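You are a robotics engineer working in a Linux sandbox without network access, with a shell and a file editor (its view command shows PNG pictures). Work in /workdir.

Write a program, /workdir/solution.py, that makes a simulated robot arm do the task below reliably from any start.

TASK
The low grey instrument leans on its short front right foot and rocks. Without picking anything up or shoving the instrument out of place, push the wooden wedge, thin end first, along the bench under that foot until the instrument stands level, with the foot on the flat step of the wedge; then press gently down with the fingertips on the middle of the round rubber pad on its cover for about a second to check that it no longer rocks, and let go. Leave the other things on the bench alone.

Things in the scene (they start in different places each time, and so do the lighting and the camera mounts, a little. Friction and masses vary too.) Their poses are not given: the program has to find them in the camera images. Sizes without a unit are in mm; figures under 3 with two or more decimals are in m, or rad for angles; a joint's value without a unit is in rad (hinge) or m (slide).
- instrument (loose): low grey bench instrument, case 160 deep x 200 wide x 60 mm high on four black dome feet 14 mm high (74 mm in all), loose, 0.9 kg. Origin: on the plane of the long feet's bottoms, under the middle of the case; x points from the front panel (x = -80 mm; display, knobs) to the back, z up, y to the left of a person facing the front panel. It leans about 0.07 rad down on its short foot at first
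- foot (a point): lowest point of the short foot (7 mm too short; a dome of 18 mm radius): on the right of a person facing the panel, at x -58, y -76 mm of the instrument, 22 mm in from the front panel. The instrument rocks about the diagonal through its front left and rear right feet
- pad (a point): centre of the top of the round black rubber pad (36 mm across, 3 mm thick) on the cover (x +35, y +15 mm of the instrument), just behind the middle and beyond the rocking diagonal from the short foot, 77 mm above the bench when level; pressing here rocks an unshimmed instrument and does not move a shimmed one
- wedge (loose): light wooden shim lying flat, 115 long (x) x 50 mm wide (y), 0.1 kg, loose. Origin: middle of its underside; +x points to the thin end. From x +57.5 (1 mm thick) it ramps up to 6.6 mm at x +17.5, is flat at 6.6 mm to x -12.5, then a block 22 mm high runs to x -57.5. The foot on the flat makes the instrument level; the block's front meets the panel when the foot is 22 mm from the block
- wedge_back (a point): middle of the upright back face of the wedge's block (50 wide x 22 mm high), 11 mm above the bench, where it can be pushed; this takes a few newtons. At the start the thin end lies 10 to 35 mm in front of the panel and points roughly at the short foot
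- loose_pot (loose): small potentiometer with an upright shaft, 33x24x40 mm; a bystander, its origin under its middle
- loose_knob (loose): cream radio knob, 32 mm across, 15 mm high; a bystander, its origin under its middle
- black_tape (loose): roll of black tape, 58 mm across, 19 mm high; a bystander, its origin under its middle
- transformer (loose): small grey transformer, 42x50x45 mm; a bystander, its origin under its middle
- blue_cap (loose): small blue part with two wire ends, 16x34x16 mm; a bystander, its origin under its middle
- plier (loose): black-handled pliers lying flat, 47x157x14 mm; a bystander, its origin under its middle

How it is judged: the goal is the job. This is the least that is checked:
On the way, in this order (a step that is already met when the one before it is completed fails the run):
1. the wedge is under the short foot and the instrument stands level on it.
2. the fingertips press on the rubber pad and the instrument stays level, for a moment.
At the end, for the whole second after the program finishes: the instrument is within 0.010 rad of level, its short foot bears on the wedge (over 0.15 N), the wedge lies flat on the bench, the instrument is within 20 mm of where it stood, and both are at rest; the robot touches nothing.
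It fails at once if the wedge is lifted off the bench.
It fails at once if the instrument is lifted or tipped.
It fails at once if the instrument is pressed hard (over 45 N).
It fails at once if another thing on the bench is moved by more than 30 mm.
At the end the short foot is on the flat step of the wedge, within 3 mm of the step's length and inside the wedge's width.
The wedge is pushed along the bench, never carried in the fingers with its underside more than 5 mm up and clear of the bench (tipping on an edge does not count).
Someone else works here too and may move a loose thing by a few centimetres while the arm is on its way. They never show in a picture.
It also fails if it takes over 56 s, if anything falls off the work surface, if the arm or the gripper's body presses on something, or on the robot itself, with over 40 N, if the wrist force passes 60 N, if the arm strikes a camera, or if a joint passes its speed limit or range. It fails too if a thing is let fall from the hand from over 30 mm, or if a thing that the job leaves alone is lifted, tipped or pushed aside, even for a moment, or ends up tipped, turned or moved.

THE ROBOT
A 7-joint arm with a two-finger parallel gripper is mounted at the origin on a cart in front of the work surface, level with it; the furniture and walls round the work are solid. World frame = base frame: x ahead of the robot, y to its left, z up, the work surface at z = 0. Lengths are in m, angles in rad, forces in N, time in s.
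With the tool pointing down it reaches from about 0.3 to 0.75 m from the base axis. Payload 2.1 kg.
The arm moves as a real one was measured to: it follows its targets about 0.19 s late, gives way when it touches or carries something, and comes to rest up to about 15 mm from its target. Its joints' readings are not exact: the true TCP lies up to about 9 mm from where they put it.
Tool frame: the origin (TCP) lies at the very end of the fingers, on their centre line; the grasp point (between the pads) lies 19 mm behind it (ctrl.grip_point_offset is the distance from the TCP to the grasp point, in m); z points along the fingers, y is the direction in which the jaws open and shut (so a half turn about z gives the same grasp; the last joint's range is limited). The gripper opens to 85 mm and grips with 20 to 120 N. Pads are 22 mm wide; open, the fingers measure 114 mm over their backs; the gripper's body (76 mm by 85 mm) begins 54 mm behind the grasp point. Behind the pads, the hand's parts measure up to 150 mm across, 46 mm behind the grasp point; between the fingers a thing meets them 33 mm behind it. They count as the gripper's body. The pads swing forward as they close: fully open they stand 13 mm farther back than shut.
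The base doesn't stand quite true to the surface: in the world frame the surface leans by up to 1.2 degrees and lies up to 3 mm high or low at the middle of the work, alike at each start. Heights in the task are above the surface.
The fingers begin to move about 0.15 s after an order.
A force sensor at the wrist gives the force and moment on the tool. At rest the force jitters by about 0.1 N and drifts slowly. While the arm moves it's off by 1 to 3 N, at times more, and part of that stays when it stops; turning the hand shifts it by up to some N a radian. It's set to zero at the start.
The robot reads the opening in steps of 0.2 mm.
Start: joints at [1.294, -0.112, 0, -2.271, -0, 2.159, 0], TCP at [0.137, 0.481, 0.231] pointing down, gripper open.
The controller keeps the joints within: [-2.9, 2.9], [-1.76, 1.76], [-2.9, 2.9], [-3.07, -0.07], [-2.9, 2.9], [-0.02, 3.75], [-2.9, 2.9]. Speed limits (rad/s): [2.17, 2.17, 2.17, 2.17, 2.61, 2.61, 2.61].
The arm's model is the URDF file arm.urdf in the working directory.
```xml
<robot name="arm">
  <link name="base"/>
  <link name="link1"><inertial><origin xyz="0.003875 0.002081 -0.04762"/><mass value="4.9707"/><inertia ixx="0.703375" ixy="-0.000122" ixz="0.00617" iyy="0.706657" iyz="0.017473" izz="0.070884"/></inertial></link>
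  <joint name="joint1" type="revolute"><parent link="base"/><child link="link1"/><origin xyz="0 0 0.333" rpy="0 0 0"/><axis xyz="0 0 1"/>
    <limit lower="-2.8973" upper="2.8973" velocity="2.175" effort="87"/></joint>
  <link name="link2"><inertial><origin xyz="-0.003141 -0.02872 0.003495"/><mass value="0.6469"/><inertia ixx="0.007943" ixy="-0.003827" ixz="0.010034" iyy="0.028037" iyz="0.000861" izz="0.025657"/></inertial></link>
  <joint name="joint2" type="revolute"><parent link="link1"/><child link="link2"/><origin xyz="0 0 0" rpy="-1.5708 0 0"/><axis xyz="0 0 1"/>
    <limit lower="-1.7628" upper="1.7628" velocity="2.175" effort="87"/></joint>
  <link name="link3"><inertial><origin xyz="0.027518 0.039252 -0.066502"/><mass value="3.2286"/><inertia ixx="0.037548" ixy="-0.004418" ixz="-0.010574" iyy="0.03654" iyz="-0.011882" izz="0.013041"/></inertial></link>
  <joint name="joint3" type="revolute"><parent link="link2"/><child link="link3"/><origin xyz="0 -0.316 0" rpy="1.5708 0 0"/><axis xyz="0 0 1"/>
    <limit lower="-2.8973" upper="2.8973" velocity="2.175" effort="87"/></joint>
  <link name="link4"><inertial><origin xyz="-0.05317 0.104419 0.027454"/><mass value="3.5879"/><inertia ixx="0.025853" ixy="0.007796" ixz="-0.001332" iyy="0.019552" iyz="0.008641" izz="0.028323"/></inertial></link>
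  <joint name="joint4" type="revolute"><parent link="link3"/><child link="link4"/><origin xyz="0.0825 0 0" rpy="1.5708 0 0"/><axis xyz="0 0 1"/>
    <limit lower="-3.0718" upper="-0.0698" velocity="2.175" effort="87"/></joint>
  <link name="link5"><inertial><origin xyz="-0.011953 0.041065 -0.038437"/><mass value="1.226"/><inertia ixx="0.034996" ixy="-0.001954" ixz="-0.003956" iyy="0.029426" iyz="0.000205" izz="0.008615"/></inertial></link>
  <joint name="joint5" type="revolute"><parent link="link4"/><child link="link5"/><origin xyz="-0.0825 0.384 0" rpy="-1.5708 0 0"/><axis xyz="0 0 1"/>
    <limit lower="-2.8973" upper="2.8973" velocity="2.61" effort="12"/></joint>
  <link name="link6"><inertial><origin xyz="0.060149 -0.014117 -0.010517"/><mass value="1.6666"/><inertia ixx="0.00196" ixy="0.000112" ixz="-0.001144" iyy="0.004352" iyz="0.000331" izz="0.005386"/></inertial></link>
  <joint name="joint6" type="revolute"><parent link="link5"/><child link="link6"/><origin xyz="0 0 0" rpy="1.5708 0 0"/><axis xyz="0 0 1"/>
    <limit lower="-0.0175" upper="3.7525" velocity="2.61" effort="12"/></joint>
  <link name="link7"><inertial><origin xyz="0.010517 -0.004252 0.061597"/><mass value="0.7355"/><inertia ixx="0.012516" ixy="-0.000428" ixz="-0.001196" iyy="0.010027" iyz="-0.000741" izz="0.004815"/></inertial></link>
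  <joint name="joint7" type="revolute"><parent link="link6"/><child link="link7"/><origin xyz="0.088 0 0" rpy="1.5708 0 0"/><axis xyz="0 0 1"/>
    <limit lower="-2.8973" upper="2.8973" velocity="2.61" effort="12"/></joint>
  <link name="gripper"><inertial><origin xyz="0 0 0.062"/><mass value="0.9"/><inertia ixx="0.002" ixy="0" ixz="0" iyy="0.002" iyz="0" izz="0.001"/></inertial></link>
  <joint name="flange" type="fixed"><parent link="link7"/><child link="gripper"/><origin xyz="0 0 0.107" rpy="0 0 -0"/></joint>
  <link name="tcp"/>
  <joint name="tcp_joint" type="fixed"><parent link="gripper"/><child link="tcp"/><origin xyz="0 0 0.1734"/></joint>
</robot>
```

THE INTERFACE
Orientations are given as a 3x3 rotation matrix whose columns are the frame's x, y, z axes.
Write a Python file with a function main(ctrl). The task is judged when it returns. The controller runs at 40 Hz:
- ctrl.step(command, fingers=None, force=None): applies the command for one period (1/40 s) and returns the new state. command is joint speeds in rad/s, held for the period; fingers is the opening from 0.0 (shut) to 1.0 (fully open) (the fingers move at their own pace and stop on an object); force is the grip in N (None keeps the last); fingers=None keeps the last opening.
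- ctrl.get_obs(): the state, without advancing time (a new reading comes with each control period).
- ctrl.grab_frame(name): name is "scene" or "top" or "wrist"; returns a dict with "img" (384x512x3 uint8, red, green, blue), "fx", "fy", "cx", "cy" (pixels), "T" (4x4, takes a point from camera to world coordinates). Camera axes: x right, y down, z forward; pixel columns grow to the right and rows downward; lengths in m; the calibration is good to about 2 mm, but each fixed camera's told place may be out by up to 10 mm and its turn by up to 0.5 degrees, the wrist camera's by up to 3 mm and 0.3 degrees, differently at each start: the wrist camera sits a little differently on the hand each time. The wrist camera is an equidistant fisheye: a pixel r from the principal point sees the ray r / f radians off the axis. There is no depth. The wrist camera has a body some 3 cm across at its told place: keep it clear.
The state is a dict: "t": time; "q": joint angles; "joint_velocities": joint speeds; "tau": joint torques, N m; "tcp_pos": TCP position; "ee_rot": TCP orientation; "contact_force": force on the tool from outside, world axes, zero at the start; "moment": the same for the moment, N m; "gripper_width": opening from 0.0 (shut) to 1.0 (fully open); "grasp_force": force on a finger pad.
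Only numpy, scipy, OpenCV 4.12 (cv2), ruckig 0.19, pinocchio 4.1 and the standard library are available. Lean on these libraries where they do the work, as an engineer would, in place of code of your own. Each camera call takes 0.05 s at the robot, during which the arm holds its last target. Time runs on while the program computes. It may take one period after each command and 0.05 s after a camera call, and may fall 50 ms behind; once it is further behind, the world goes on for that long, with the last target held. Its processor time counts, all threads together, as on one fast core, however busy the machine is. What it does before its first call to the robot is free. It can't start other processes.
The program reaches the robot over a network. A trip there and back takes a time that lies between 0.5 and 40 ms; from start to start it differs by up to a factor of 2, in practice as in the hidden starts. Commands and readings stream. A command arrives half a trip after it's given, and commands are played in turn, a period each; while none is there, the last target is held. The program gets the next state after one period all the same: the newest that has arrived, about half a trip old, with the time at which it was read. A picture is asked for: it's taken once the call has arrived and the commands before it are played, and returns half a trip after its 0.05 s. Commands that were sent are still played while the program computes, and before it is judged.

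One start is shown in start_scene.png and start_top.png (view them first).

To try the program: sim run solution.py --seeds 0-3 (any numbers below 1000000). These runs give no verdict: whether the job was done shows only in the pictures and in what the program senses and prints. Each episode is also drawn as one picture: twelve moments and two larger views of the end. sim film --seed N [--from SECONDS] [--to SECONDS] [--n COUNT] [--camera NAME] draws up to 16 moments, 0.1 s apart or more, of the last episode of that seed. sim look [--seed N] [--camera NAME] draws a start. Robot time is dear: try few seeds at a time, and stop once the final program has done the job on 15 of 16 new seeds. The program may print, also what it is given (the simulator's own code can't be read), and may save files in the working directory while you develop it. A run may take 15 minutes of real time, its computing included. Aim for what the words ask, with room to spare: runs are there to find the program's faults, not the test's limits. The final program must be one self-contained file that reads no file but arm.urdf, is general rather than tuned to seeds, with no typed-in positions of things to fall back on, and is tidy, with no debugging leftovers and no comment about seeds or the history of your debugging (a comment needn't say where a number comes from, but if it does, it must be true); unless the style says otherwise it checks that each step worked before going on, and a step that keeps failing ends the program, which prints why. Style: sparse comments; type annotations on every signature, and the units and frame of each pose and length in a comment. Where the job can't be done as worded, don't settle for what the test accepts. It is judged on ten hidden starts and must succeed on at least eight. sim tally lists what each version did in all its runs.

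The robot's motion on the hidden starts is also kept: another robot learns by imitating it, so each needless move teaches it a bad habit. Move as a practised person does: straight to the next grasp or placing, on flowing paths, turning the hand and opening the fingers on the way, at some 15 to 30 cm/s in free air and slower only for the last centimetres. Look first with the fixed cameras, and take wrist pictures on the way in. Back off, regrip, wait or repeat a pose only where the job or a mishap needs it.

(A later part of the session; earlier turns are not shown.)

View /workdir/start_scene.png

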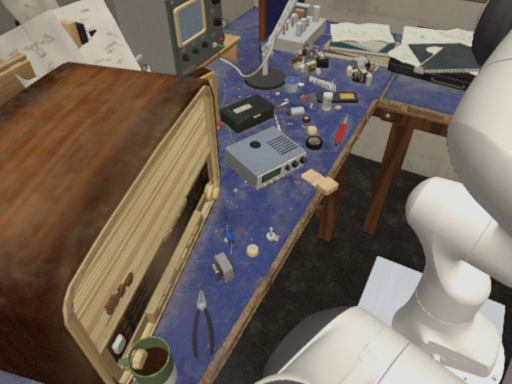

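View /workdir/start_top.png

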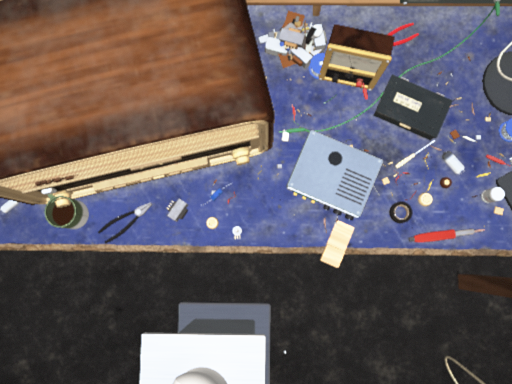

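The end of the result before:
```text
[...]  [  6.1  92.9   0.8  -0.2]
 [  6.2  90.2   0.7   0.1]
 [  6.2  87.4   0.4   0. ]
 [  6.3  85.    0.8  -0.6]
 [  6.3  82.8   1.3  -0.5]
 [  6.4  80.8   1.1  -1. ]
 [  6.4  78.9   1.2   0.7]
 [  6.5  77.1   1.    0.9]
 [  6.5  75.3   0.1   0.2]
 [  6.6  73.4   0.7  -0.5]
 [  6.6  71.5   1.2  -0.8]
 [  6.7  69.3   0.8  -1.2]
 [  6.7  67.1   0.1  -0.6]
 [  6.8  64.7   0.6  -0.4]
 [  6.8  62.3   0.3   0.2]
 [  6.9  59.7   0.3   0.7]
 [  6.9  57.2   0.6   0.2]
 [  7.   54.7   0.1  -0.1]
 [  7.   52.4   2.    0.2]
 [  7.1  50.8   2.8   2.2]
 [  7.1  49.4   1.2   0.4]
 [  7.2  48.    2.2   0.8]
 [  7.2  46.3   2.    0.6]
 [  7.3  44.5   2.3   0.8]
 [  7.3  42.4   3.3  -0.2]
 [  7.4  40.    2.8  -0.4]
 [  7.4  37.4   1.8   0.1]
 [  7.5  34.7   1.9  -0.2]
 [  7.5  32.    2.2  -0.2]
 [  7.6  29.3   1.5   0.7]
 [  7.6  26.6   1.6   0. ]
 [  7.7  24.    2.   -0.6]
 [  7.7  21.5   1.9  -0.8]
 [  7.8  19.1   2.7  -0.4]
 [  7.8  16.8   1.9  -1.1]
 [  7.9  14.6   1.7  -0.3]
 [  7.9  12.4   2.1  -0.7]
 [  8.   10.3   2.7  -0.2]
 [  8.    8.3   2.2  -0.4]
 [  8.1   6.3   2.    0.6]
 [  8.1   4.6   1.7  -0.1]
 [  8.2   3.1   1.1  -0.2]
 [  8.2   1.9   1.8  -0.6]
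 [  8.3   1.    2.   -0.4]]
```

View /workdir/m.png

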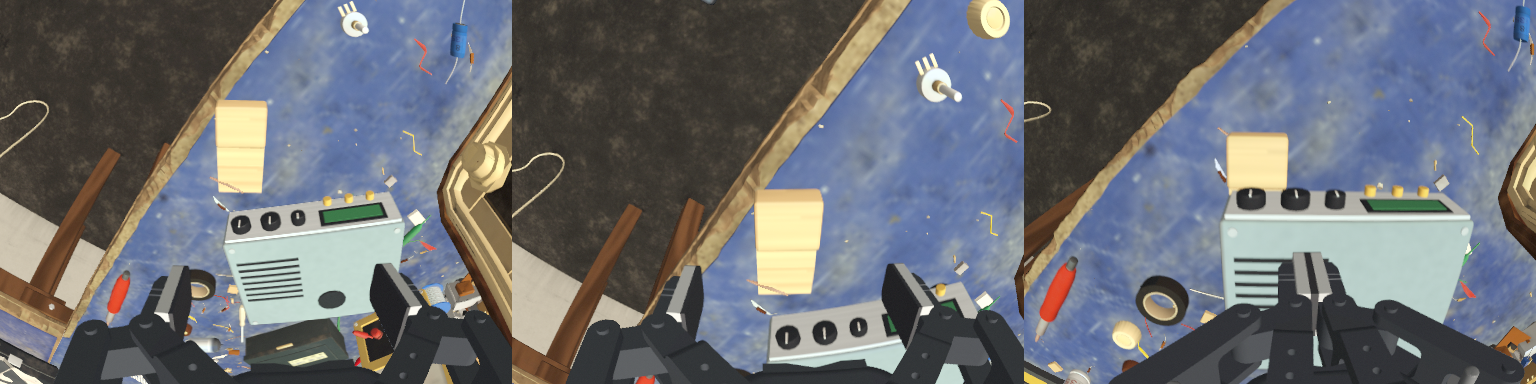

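```bash
cd /workdir; cat > t6.py <<'E'
import pickle,numpy as np,pinocchio as pin
from scipy.optimize import least_squares
np.set_printoptions(precision=2,suppress=True,linewidth=170)
m=pin.buildModelFromUrdf('arm.urdf');D=m.createData();fid=m.getFrameId('tcp')
S=[]
for n in('327545','342360'):
    F,L=pickle.load(open(f'data/p_{n}.pkl','rb'));S.append((np.array([l[1] for l in L]),[l[2] for l in L]))
F,St,L,P=pickle.load(open('data/r_327545.pkl','rb'));S.append((F[0][1]['q']+np.cumsum([s[0] for s in St],0)/40,[s[1] for s in St]))
from scipy.ndimage import gaussian_filter1d as g
X=[]
for qt,O in S:
    q=np.array([o['q'] for o in O]);v=g(np.array([o['joint_velocities'] for o in O]),1,axis=0);t=np.array([o['t'] for o in O])
    ok=g((np.abs(np.gradient(t)-.025)>.01)*1.,2)<.01
    J=np.array([pin.computeFrameJacobian(m,D,x,fid,pin.LOCAL_WORLD_ALIGNED).copy() for x in q])
    X.append((np.roll(qt,2,0)[ok][3:],q[ok][3:],v[ok][3:],J[ok][3:]))
qt,q,v,J=[np.concatenate(a) for a in zip(*X)]
def res(p):
    Kq=np.array([40,30,50,25,35,25,10.]);Kx=np.r_[[p[0]]*3,[p[1]]*3];K=np.diag(Kq)+np.einsum('nij,i,nik->njk',J,Kx,J)
    Dm=np.diag(p[2:9])+np.einsum('nij,i,nik->njk',J,np.r_[[p[9]]*3,[p[10]]*3],J)
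    e=np.linalg.solve(K,(np.einsum('nij,nj->ni',Dm,v)+p[11:18]*np.tanh(v/.01))[...,None])[...,0]+p[18]*v
    return ((qt-q-e)*(abs(v)>.015)).ravel()
r=least_squares(res,np.r_[400,15,4,6,5,5,3,2,1,37,2,np.ones(7)*.5,0],loss='soft_l1',f_scale=.003,x_scale='jac');print(r.x,r.fun.reshape(-1,7).std(0)*1e3)
def res2(p): return ((qt-q-p[:7]*v-p[7:]*1e-3*np.tanh(v/.01))*(abs(v)>.015)).ravel()
r=least_squares(res2,np.zeros(14),loss='soft_l1',f_scale=.003);print(r.x,r.fun.reshape(-1,7).std(0)*1e3)
E
python t6.py
```

```text
[75.93  4.91  6.16  7.36  5.58  6.72  4.36  2.92  1.2   3.49  1.02  0.66  0.38  0.59  0.46  1.27  0.55  0.35  0.03] [ 3.96 14.76  2.27 10.47  3.41  5.89  4.69]
[ 0.16  0.25  0.1   0.26  0.15  0.17  0.2  11.67 11.31 11.93 14.84 30.82 23.86 29.98] [ 3.36 18.36  6.9  10.39  4.11  5.38  9.89]
```

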